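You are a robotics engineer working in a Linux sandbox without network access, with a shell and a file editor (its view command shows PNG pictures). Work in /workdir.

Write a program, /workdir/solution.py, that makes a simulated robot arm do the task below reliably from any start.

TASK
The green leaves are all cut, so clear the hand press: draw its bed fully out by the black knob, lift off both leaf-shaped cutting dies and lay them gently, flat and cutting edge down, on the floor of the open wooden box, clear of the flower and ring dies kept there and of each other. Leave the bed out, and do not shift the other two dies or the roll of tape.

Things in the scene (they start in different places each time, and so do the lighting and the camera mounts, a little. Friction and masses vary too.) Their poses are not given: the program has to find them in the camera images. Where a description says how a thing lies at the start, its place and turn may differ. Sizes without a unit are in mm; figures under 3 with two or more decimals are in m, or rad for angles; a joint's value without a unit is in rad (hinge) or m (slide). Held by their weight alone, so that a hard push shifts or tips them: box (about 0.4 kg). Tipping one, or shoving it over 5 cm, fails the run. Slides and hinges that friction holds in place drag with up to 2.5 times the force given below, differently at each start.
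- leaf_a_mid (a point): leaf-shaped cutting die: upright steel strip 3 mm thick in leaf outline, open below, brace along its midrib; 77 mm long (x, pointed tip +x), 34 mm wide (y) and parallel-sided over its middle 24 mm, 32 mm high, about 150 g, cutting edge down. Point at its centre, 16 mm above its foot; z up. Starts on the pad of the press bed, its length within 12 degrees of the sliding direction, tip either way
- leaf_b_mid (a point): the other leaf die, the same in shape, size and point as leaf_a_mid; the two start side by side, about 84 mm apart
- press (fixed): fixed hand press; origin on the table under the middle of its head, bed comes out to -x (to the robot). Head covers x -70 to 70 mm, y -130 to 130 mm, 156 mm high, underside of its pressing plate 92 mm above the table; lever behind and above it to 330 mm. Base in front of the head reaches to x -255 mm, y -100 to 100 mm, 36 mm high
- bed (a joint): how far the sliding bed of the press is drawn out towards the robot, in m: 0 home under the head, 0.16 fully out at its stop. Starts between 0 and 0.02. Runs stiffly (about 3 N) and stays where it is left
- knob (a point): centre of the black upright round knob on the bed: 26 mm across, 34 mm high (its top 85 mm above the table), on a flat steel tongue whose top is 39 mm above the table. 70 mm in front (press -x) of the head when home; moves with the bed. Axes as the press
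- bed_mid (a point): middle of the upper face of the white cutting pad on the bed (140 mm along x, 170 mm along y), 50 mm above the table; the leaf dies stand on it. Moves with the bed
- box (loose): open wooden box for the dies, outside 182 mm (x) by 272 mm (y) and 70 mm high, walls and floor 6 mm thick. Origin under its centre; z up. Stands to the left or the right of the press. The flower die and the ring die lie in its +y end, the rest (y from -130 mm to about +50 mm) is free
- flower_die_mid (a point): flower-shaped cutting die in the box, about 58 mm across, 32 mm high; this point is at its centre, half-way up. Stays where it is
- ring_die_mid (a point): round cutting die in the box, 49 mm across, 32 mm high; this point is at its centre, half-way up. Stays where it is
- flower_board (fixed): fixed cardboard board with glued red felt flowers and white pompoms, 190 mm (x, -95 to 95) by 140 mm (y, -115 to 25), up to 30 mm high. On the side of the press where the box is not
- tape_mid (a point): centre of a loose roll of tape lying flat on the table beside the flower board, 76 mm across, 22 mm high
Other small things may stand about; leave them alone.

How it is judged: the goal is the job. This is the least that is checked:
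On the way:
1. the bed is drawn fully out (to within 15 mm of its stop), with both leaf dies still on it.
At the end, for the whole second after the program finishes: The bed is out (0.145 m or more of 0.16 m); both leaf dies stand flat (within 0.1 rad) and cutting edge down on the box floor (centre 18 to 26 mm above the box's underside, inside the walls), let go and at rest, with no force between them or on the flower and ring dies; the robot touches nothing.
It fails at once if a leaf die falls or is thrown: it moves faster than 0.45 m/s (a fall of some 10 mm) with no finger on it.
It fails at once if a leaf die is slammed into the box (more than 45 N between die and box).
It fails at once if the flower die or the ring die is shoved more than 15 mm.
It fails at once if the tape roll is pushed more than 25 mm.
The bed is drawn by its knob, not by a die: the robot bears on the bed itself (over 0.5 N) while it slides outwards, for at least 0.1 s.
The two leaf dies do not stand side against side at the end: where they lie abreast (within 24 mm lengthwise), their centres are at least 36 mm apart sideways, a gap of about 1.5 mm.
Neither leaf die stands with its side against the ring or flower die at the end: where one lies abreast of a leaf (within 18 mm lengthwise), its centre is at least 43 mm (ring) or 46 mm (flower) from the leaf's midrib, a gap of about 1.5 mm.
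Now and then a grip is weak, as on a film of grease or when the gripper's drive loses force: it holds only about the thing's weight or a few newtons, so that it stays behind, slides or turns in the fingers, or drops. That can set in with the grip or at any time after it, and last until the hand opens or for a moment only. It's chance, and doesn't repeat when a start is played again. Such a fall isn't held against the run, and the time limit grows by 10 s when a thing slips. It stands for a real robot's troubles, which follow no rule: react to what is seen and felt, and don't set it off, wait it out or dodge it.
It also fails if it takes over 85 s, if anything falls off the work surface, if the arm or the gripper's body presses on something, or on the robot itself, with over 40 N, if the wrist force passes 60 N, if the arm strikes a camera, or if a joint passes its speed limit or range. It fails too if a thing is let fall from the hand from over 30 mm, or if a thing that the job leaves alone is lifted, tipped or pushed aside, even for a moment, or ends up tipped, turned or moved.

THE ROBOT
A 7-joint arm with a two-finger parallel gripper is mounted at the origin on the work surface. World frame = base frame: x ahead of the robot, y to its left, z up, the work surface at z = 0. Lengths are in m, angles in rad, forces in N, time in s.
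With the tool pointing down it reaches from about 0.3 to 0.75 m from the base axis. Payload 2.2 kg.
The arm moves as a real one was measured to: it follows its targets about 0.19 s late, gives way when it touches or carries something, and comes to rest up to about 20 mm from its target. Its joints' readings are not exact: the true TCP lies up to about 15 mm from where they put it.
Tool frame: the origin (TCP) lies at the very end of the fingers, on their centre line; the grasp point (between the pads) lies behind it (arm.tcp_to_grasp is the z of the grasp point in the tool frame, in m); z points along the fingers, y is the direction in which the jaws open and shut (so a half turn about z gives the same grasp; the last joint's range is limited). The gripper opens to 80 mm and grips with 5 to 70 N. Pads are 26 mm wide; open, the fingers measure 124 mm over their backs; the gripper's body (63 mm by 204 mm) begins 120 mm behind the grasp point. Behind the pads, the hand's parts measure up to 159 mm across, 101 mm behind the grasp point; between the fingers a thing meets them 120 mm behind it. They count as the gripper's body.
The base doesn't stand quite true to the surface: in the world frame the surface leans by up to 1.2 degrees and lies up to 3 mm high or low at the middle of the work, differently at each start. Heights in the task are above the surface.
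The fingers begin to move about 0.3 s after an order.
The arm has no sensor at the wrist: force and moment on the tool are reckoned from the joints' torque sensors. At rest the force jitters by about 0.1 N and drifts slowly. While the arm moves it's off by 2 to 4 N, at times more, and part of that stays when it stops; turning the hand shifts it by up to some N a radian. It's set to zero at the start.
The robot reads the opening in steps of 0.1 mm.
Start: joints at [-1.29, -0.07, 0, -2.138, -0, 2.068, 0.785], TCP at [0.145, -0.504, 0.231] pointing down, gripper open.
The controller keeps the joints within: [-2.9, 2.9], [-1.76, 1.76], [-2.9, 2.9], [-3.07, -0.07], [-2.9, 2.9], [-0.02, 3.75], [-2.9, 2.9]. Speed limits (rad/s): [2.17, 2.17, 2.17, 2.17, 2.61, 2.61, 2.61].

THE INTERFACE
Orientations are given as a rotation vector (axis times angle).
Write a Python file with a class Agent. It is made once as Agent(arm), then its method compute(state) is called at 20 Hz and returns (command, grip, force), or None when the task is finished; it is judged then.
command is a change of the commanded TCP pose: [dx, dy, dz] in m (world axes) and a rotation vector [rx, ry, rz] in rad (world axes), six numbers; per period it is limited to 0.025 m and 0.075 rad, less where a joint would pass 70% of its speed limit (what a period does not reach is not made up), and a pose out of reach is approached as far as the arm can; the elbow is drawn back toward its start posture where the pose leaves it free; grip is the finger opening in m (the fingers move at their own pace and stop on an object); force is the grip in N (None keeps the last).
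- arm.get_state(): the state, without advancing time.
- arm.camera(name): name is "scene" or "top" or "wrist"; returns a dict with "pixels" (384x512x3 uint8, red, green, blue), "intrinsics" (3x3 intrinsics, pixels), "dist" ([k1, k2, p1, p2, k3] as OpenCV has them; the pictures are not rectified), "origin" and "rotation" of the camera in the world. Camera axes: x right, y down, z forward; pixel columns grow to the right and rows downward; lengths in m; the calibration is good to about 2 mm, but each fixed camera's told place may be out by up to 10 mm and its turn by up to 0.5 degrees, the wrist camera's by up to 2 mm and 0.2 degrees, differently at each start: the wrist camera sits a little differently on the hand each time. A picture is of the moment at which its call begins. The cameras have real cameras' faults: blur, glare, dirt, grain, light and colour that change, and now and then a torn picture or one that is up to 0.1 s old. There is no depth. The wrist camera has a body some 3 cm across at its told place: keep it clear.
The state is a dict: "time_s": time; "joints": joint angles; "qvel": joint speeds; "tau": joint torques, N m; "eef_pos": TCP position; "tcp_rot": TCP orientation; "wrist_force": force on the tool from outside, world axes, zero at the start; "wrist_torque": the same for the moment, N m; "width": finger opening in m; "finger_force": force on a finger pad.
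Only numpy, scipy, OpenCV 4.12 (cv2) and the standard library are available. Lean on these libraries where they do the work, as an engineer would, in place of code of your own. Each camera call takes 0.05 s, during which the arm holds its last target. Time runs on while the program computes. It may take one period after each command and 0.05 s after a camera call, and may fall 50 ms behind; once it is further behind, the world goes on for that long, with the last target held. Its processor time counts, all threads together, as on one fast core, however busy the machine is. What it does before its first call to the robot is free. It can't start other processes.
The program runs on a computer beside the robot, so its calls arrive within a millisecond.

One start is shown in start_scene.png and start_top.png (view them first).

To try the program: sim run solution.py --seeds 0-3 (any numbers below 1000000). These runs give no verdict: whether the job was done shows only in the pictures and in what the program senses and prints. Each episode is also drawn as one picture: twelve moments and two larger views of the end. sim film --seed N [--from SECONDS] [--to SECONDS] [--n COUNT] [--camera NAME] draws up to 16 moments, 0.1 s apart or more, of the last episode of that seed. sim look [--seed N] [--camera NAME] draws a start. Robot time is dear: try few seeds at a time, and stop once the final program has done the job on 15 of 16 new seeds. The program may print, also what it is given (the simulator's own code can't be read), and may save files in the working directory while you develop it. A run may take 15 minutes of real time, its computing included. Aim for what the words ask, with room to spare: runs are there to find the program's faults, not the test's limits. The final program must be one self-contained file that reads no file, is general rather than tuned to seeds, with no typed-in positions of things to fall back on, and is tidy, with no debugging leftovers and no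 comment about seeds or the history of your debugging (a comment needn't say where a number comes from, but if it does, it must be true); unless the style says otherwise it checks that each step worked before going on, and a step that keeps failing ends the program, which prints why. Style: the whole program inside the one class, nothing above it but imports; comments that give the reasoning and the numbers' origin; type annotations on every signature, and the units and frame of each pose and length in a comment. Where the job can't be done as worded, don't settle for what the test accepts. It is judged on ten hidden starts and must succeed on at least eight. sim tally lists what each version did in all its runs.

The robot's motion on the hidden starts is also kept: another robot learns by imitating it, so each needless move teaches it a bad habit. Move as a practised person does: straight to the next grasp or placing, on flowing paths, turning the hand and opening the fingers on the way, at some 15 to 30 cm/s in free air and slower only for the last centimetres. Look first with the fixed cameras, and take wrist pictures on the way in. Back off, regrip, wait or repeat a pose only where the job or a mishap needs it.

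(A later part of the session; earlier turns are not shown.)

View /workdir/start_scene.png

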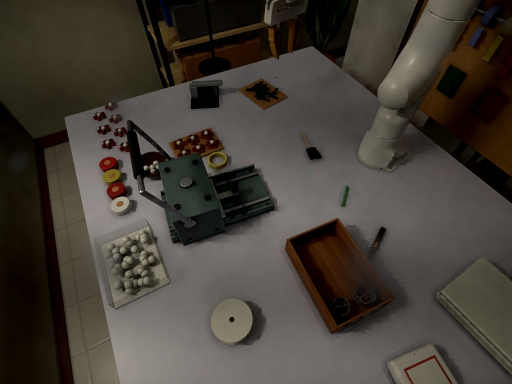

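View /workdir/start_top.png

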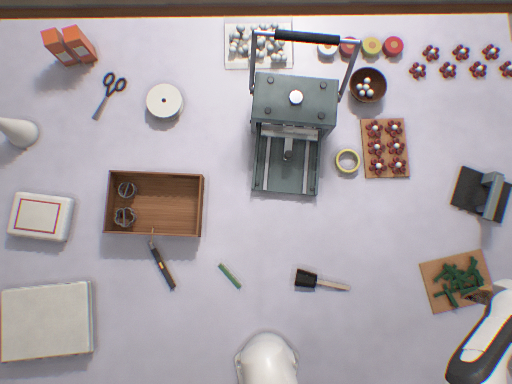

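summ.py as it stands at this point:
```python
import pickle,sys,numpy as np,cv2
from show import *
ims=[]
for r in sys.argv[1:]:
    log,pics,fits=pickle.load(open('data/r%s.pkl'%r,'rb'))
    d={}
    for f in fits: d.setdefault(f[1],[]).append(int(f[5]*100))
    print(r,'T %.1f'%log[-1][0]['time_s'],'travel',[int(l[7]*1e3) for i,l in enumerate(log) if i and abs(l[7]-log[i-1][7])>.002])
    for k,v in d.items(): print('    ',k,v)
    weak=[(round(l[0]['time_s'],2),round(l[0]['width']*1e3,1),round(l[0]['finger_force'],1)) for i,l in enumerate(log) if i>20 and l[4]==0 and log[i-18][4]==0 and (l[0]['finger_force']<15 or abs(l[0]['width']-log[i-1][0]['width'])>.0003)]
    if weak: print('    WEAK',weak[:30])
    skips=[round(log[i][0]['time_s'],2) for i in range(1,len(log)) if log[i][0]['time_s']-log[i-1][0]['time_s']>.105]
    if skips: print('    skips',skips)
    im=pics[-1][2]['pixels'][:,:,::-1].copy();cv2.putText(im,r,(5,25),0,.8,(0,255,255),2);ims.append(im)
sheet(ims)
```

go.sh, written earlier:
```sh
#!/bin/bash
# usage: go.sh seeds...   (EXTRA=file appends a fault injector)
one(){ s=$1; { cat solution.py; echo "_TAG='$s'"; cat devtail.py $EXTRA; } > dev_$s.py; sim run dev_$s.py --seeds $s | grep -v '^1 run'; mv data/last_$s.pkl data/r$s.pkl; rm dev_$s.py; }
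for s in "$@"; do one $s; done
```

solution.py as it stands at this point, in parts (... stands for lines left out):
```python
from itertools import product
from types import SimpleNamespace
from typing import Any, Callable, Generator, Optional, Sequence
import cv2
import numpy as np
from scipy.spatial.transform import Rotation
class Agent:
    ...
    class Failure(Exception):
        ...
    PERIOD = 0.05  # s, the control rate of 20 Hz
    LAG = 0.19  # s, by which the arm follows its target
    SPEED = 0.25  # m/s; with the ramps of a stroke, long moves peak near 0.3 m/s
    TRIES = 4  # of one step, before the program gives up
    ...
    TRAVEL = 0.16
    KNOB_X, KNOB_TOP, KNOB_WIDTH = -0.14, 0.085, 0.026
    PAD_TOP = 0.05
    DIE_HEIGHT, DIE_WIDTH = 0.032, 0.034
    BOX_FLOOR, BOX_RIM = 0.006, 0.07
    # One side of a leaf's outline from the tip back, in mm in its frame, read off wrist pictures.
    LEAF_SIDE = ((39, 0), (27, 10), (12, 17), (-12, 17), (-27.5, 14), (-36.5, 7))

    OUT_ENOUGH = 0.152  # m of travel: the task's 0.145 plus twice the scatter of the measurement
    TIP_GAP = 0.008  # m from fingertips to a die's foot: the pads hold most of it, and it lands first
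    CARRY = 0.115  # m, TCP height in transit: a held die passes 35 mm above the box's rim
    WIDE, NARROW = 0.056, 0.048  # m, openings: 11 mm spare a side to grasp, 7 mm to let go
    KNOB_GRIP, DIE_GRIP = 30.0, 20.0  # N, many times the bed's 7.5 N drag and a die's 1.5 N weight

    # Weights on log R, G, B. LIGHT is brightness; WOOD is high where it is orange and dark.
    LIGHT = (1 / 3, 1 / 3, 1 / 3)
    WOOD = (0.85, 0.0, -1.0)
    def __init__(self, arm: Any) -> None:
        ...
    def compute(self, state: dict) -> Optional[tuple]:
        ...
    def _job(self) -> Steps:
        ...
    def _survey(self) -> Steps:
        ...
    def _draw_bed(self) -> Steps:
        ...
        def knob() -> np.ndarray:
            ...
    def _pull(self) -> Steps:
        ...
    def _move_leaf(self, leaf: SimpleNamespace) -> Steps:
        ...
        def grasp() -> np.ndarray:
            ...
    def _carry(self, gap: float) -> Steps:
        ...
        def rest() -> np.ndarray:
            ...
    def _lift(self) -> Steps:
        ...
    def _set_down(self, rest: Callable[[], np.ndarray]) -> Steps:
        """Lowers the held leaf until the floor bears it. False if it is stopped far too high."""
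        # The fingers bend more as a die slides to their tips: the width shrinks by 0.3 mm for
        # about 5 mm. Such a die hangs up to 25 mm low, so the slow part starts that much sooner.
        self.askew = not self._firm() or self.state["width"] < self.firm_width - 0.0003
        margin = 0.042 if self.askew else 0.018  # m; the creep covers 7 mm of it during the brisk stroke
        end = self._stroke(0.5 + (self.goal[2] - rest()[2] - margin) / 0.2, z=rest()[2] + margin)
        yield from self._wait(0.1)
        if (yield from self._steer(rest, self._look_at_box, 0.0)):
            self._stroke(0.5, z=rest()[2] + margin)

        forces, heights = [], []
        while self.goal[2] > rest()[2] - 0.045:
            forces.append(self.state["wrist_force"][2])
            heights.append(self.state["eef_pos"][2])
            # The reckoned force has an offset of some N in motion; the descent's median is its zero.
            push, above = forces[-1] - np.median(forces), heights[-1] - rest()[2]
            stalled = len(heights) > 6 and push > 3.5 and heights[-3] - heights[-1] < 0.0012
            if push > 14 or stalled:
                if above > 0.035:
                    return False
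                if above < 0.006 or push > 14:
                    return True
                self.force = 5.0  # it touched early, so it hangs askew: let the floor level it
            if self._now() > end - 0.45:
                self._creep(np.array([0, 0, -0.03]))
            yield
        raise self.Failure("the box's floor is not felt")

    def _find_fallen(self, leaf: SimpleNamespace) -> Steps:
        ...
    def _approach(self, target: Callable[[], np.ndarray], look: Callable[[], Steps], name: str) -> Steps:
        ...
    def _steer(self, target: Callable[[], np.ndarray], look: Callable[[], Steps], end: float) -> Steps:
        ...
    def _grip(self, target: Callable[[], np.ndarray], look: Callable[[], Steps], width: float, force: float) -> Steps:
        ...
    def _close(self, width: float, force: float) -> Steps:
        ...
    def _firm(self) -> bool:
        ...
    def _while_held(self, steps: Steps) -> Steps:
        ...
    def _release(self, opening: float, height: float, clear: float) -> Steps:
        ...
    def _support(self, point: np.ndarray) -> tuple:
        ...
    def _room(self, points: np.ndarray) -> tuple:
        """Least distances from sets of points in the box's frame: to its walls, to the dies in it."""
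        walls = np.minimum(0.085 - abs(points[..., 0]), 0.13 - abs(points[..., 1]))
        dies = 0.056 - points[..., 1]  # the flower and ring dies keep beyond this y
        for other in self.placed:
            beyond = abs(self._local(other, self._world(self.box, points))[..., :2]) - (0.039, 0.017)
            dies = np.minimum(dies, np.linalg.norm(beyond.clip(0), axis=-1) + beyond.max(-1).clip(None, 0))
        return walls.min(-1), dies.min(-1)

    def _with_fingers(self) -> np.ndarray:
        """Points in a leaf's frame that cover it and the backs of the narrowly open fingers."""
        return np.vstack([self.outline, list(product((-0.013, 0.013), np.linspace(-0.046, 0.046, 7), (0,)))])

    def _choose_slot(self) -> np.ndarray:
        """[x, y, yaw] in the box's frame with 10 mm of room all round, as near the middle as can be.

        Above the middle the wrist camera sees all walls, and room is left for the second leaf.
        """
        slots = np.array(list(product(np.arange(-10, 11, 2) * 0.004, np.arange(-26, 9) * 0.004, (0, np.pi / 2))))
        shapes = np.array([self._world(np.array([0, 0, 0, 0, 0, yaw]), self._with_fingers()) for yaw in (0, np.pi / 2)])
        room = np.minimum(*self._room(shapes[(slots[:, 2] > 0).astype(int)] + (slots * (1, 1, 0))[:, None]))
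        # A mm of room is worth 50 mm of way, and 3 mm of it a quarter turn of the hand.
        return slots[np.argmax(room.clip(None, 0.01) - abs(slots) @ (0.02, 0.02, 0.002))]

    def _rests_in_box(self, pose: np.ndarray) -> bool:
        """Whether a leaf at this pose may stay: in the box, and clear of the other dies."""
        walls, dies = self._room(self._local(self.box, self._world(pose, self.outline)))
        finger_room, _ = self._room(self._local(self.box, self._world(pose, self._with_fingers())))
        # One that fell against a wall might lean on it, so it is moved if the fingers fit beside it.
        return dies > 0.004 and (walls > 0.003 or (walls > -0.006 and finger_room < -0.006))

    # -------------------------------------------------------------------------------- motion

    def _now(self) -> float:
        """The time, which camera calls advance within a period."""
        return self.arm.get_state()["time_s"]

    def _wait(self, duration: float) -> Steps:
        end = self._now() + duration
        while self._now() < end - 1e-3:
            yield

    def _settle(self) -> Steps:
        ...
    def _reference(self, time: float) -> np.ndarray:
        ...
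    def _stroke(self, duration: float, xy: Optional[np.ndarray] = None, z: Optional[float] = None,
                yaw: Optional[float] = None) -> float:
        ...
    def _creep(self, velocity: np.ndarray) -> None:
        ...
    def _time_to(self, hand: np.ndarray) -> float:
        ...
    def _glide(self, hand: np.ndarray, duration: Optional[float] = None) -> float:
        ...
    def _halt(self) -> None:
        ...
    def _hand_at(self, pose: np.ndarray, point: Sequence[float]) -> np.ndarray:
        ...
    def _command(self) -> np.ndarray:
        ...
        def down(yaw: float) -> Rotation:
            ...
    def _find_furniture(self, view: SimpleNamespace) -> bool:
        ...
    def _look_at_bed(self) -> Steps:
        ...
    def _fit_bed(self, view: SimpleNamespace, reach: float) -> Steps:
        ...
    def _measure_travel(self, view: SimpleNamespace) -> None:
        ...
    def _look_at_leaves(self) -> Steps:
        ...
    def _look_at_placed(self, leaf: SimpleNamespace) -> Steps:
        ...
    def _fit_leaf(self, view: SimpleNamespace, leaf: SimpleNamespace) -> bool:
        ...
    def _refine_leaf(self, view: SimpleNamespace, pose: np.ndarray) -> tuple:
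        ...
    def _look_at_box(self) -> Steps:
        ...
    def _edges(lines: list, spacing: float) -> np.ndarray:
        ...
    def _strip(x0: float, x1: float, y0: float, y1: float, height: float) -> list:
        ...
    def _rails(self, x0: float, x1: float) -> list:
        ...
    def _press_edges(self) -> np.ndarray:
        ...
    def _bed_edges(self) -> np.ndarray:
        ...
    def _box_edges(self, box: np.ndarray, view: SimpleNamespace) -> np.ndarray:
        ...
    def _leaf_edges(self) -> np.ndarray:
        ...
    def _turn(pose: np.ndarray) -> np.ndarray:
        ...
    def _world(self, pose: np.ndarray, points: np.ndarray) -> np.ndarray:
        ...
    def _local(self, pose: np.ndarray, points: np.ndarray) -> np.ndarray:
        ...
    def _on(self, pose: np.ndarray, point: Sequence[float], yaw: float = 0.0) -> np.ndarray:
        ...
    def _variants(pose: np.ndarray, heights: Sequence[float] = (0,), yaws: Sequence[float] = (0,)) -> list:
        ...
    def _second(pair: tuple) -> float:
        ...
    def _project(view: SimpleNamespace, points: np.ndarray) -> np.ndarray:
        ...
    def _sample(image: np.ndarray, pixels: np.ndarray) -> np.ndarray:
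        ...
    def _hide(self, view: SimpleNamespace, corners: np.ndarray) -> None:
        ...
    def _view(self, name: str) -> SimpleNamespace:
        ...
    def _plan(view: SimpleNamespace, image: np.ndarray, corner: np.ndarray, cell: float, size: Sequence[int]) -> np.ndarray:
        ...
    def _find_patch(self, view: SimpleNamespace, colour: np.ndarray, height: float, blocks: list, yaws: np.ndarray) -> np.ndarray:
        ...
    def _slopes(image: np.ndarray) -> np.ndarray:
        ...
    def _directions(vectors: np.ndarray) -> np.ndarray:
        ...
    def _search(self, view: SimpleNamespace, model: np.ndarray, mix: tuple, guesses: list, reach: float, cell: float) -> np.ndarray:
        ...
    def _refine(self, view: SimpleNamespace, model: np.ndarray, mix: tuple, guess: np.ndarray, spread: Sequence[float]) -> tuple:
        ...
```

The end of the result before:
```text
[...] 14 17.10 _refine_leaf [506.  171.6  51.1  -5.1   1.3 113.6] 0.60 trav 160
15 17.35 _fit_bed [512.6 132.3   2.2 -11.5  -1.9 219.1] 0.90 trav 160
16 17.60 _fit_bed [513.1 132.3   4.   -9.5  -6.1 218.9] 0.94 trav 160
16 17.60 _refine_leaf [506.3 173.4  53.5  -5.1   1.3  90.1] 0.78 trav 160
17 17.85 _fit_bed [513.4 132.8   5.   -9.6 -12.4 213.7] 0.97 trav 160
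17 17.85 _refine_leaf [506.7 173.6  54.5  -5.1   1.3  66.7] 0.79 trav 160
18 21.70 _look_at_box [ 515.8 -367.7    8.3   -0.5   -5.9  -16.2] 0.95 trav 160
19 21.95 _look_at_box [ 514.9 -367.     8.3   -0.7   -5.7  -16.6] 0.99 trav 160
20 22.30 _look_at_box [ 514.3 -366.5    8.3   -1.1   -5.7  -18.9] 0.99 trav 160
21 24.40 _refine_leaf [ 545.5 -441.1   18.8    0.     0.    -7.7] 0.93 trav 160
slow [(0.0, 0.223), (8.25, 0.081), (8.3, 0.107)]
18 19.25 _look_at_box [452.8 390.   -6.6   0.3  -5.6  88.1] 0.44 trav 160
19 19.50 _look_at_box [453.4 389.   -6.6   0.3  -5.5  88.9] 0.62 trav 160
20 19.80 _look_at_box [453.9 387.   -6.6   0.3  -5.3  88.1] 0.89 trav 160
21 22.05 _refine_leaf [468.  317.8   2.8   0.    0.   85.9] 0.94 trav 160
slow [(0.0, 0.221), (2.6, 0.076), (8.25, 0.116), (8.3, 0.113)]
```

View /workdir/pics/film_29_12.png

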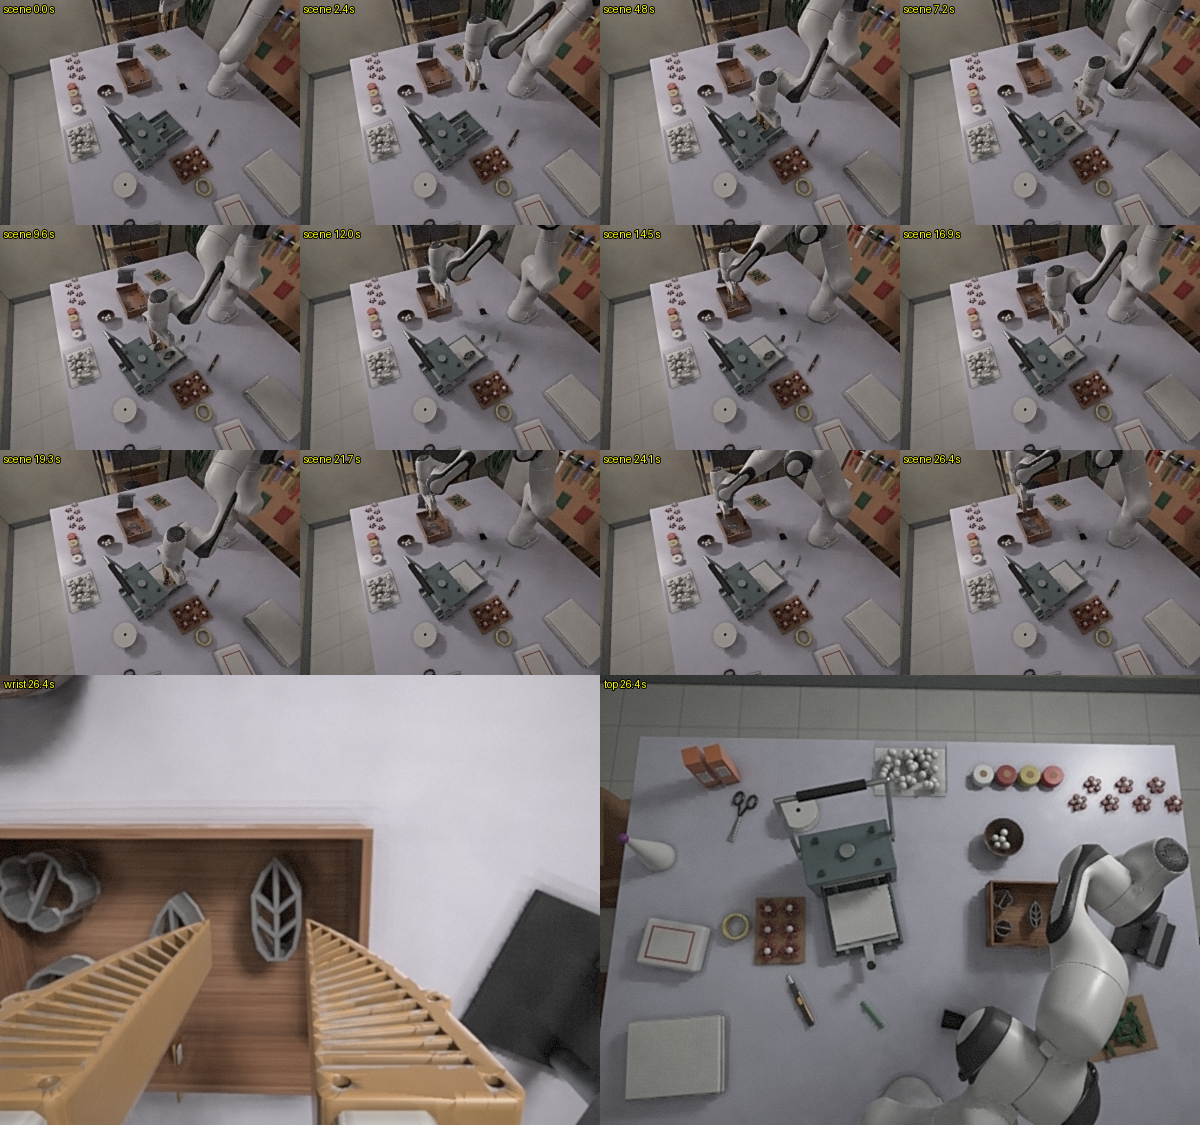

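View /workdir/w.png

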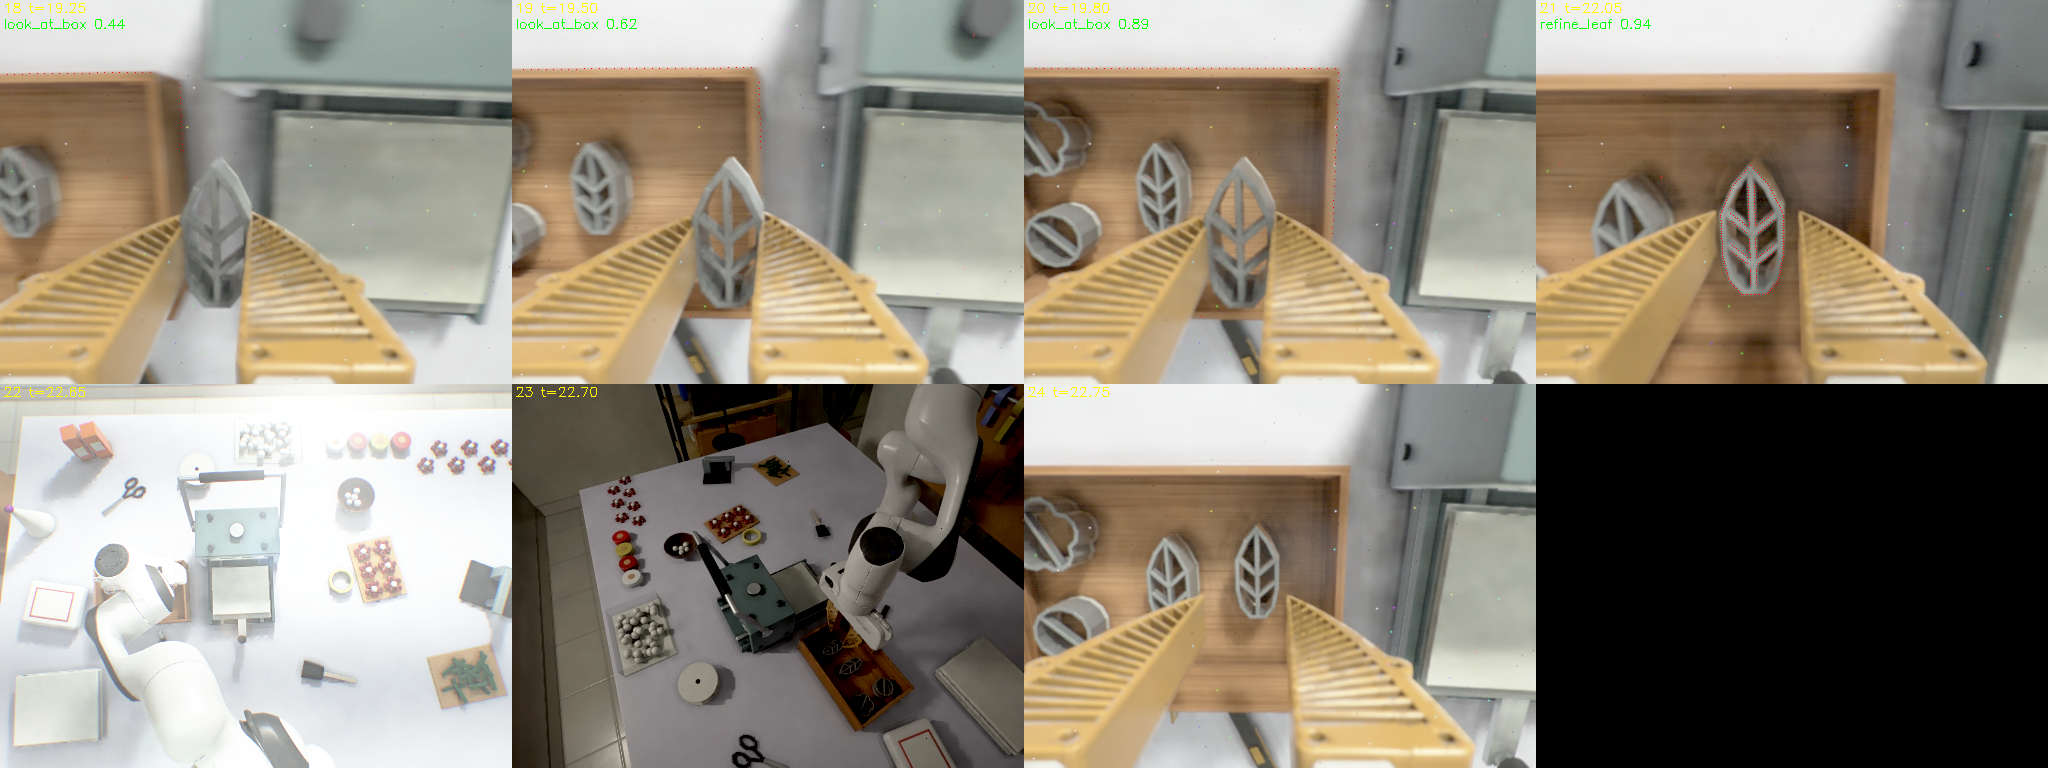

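```bash
cd /workdir; python3 - <<'E'
s=open('solution.py').read()
def rep(a,b):
    global s
    assert a in s,a
    s=s.replace(a,b)
rep("TIP_GAP = 0.008  # m from fingertips to a die's foot: the pads hold most of it, and it lands first",
    "TIP_GAP = 0.01  # m from fingertips to a die's foot, less 3 mm of sag: the die lands first")
rep("if above < 0.006 or push > 14:","if above < (0.004 if self.askew else 0.009) or push > 14:")
rep("""            beyond = abs(self._local(other, self._world(self.box, points))[..., :2]) - (0.039, 0.017)
            dies = np.minimum(dies, np.linalg.norm(beyond.clip(0), axis=-1) + beyond.max(-1).clip(None, 0))
""","""            dies = np.minimum(dies, self._distance(other, (0.039, 0.017), self._world(self.box, points)))
""")
a=s.index("    def _choose_slot");b=s.index("    def _rests_in_box")
s=s[:a]+'''    def _choose_slot(self) -> np.ndarray:
        """[x, y, yaw] in the box's frame with 8 mm of room all round, as near the middle as can be.

        Above the middle the wrist camera sees both end walls, and room is left for the second leaf.
        """
        slots = np.array(list(product(np.arange(-10, 11, 2) * 0.004, np.arange(-26, 9) * 0.004, (0, np.pi / 2))))

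        def at_slots(points: np.ndarray) -> np.ndarray:
            turned = points[:, [1, 0, 2]] * (-1, 1, 1)
            return np.where(slots[:, 2, None, None] > 0, turned, points) + (slots * (1, 1, 0))[:, None]

        # The gripper's body comes down to the height of the press's head, which may stand close by.
        body = at_slots(np.array(list(product((-0.032, 0.032), np.linspace(-0.102, 0.102, 5), (0,)))))
        head = self._distance(self._on(self.bed, (self.travel, 0, 0)), (0.07, 0.13), self._world(self.box, body))
        room = np.min([*self._room(at_slots(self._with_fingers())), head.min(1)], 0)
        # A mm of room is worth 10 mm of way in x or 30 mm in y, and 3 mm a quarter turn of the hand.
        return slots[np.argmax(room.clip(None, 0.008) - abs(slots) @ (0.1, 0.033, 0.002))]

    def _distance(self, pose: np.ndarray, half: tuple, points: np.ndarray) -> np.ndarray:
        """Level distances of world points from a rectangle at a pose; negative inside it."""
        beyond = abs(self._local(pose, points)[..., :2]) - half
        return np.linalg.norm(beyond.clip(0), axis=-1) + beyond.max(-1).clip(None, 0)

'''+s[b:]
open('solution.py','w').write(s)
E
cat > inj.py <<'E'
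_Dev = Agent
class Agent(_Dev):
    # drops the die once, when its y has covered a share of the way to the box
    def compute(s,state):
        share,which={'20':(.12,0),'21':(.5,0),'22':(.97,0),'23':(.62,1),'24':(.35,1),'25':(.8,1),'26':(.42,0),'27':(.25,0)}[_TAG]
        d=s.__dict__.setdefault('inj',dict(st=0))
        holding=s.opening==0 and s.waiting and len(s.placed)==which and .03<state['width']<.034 and state['finger_force']>10
        if d['st']==0 and holding:
            y0=s.waiting[0].pose[1];y=s._reference(state['time_s']+.15)[1]
            if abs(s.goal[1]-y0)>.1 and (y-y0)/(s.goal[1]-y0)>share: d['st']=1
        if d['st']==1 and state['width']>.0345:
            print('INJ drop',round(state['time_s'],2),state['eef_pos'].round(3));d['st']=2;d['n']=0
        if d['st']==2:
            d['n']+=1
            if d['n']>=3: state=dict(state,width=.02)
            if s.opening>0: d['st']=3
        r=super().compute(state)
        if r is not None and d['st'] in(1,2) and s.opening==0: r=(r[0],.04,r[2])
        return r
E
echo 20 21 22 23 | EXTRA=inj.py xargs -n1 -P4 ./go.sh; python3 summ.py 20 21 22 23
```

View /workdir/w.png

```text
seed 22: ran (17.57 s, 0.92 s of it while the program computed)
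  peaks (forces smoothed over 0.04 s; joint_speed as a share of its limit): {'wrist_N': 12.4, 'joint_speed': 0.3}
  printed:
    INJ drop 11.65 [0.47  0.262 0.116]
    The leaf die is not where it should be; looking for it.
    Stopped: a leaf die slipped out and is not seen standing upright nearby.
seed 22 drawn, picture: /workdir/pics/film_30_22.png
seed 20: ran (19.34 s, 0.29 s of it while the program computed)
  peaks (forces smoothed over 0.04 s; joint_speed as a share of its limit): {'wrist_N': 31.57, 'joint_speed': 0.31}
  printed:
    INJ drop 10.5 [ 0.481 -0.147  0.121]
    The leaf die is not where it should be; looking for it.
    The grasp missed the leaf die; looking again.
    The grasp missed the leaf die; looking again.
    The grasp missed the leaf die; looking again.
    Stopped: a leaf die keeps getting away.
seed 20 drawn, picture: /workdir/pics/film_31_20.png
seed 21: ran (24.98 s, 0.33 s of it while the program computed)
  peaks (forces smoothed over 0.04 s; joint_speed as a share of its limit): {'wrist_N': 22.95, 'joint_speed': 0.54}
  printed:
    INJ drop 11.45 [ 0.506 -0.127  0.116]
    The leaf die is not where it should be; looking for it.
    The grasp missed the leaf die; looking again.
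    The grasp missed the leaf die; looking again.
    The grasp missed the leaf die; looking again.
    Stopped: a leaf die keeps getting away.
seed 21 drawn, picture: /workdir/pics/film_33_21.png
seed 23: ran (26.72 s, 0.88 s of it while the program computed)
  peaks (forces smoothed over 0.04 s; joint_speed as a share of its limit): {'wrist_N': 13.62, 'joint_speed': 0.32}
  printed:
    INJ drop 20.8 [ 0.546 -0.256  0.121]
    The leaf die is not where it should be; looking for it.
    Stopped: a leaf die slipped out and is not seen standing upright nearby.
seed 23 drawn, picture: /workdir/pics/film_32_23.png
20 T 17.9 travel [14, 160]
     _find_furniture [85, 97]
     _fit_bed [84, 84, 94, 95, 91, 92, 92, 91]
     _refine_leaf [65, 70, 68, 45, 48, 48, 46, 45, 48, 47, 45, 46, 46]
    WEAK [(10.5, 34.8, 0.0), (10.55, 38.1, 0.0)]
    skips [12.19]
21 T 23.5 travel [0, 5, 158]
     _find_furniture [71, 97]
     _fit_bed [83, 91, 94, 92, 92, 92, 85]
     _refine_leaf [76, 75, 67, 75, 44, 40, 40, 42, 42, 46, 41, 44, 42, 40, 45, 52, 48, 35, 36, 41, 45]
    WEAK [(11.45, 34.6, 0.0), (11.5, 37.8, 0.0)]
    skips [13.28]
22 T 15.8 travel [0, 2, 13, 160]
     _find_furniture [78, 73]
     _fit_bed [75, 82, 87, 89, 93, 94, 94, 95]
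     _refine_leaf [79, 70, 84, 39, 40, 35]
     _look_at_box [75, 96, 98]
    WEAK [(11.65, 34.8, 0.0), (11.75, 39.3, 0.0)]
    skips [13.32, 14.61]
23 T 24.9 travel [160]
     _find_furniture [82, 88]
     _fit_bed [77, 84, 88, 93, 92, 92, 90, 89, 87, 85, 96, 97]
     _refine_leaf [76, 75, 70, 74, 82, 74, 76, 30, 34, 36]
     _look_at_box [96, 97, 95]
    WEAK [(20.8, 34.8, 0.0), (20.85, 37.9, 0.0)]
    skips [22.48, 23.78]
```

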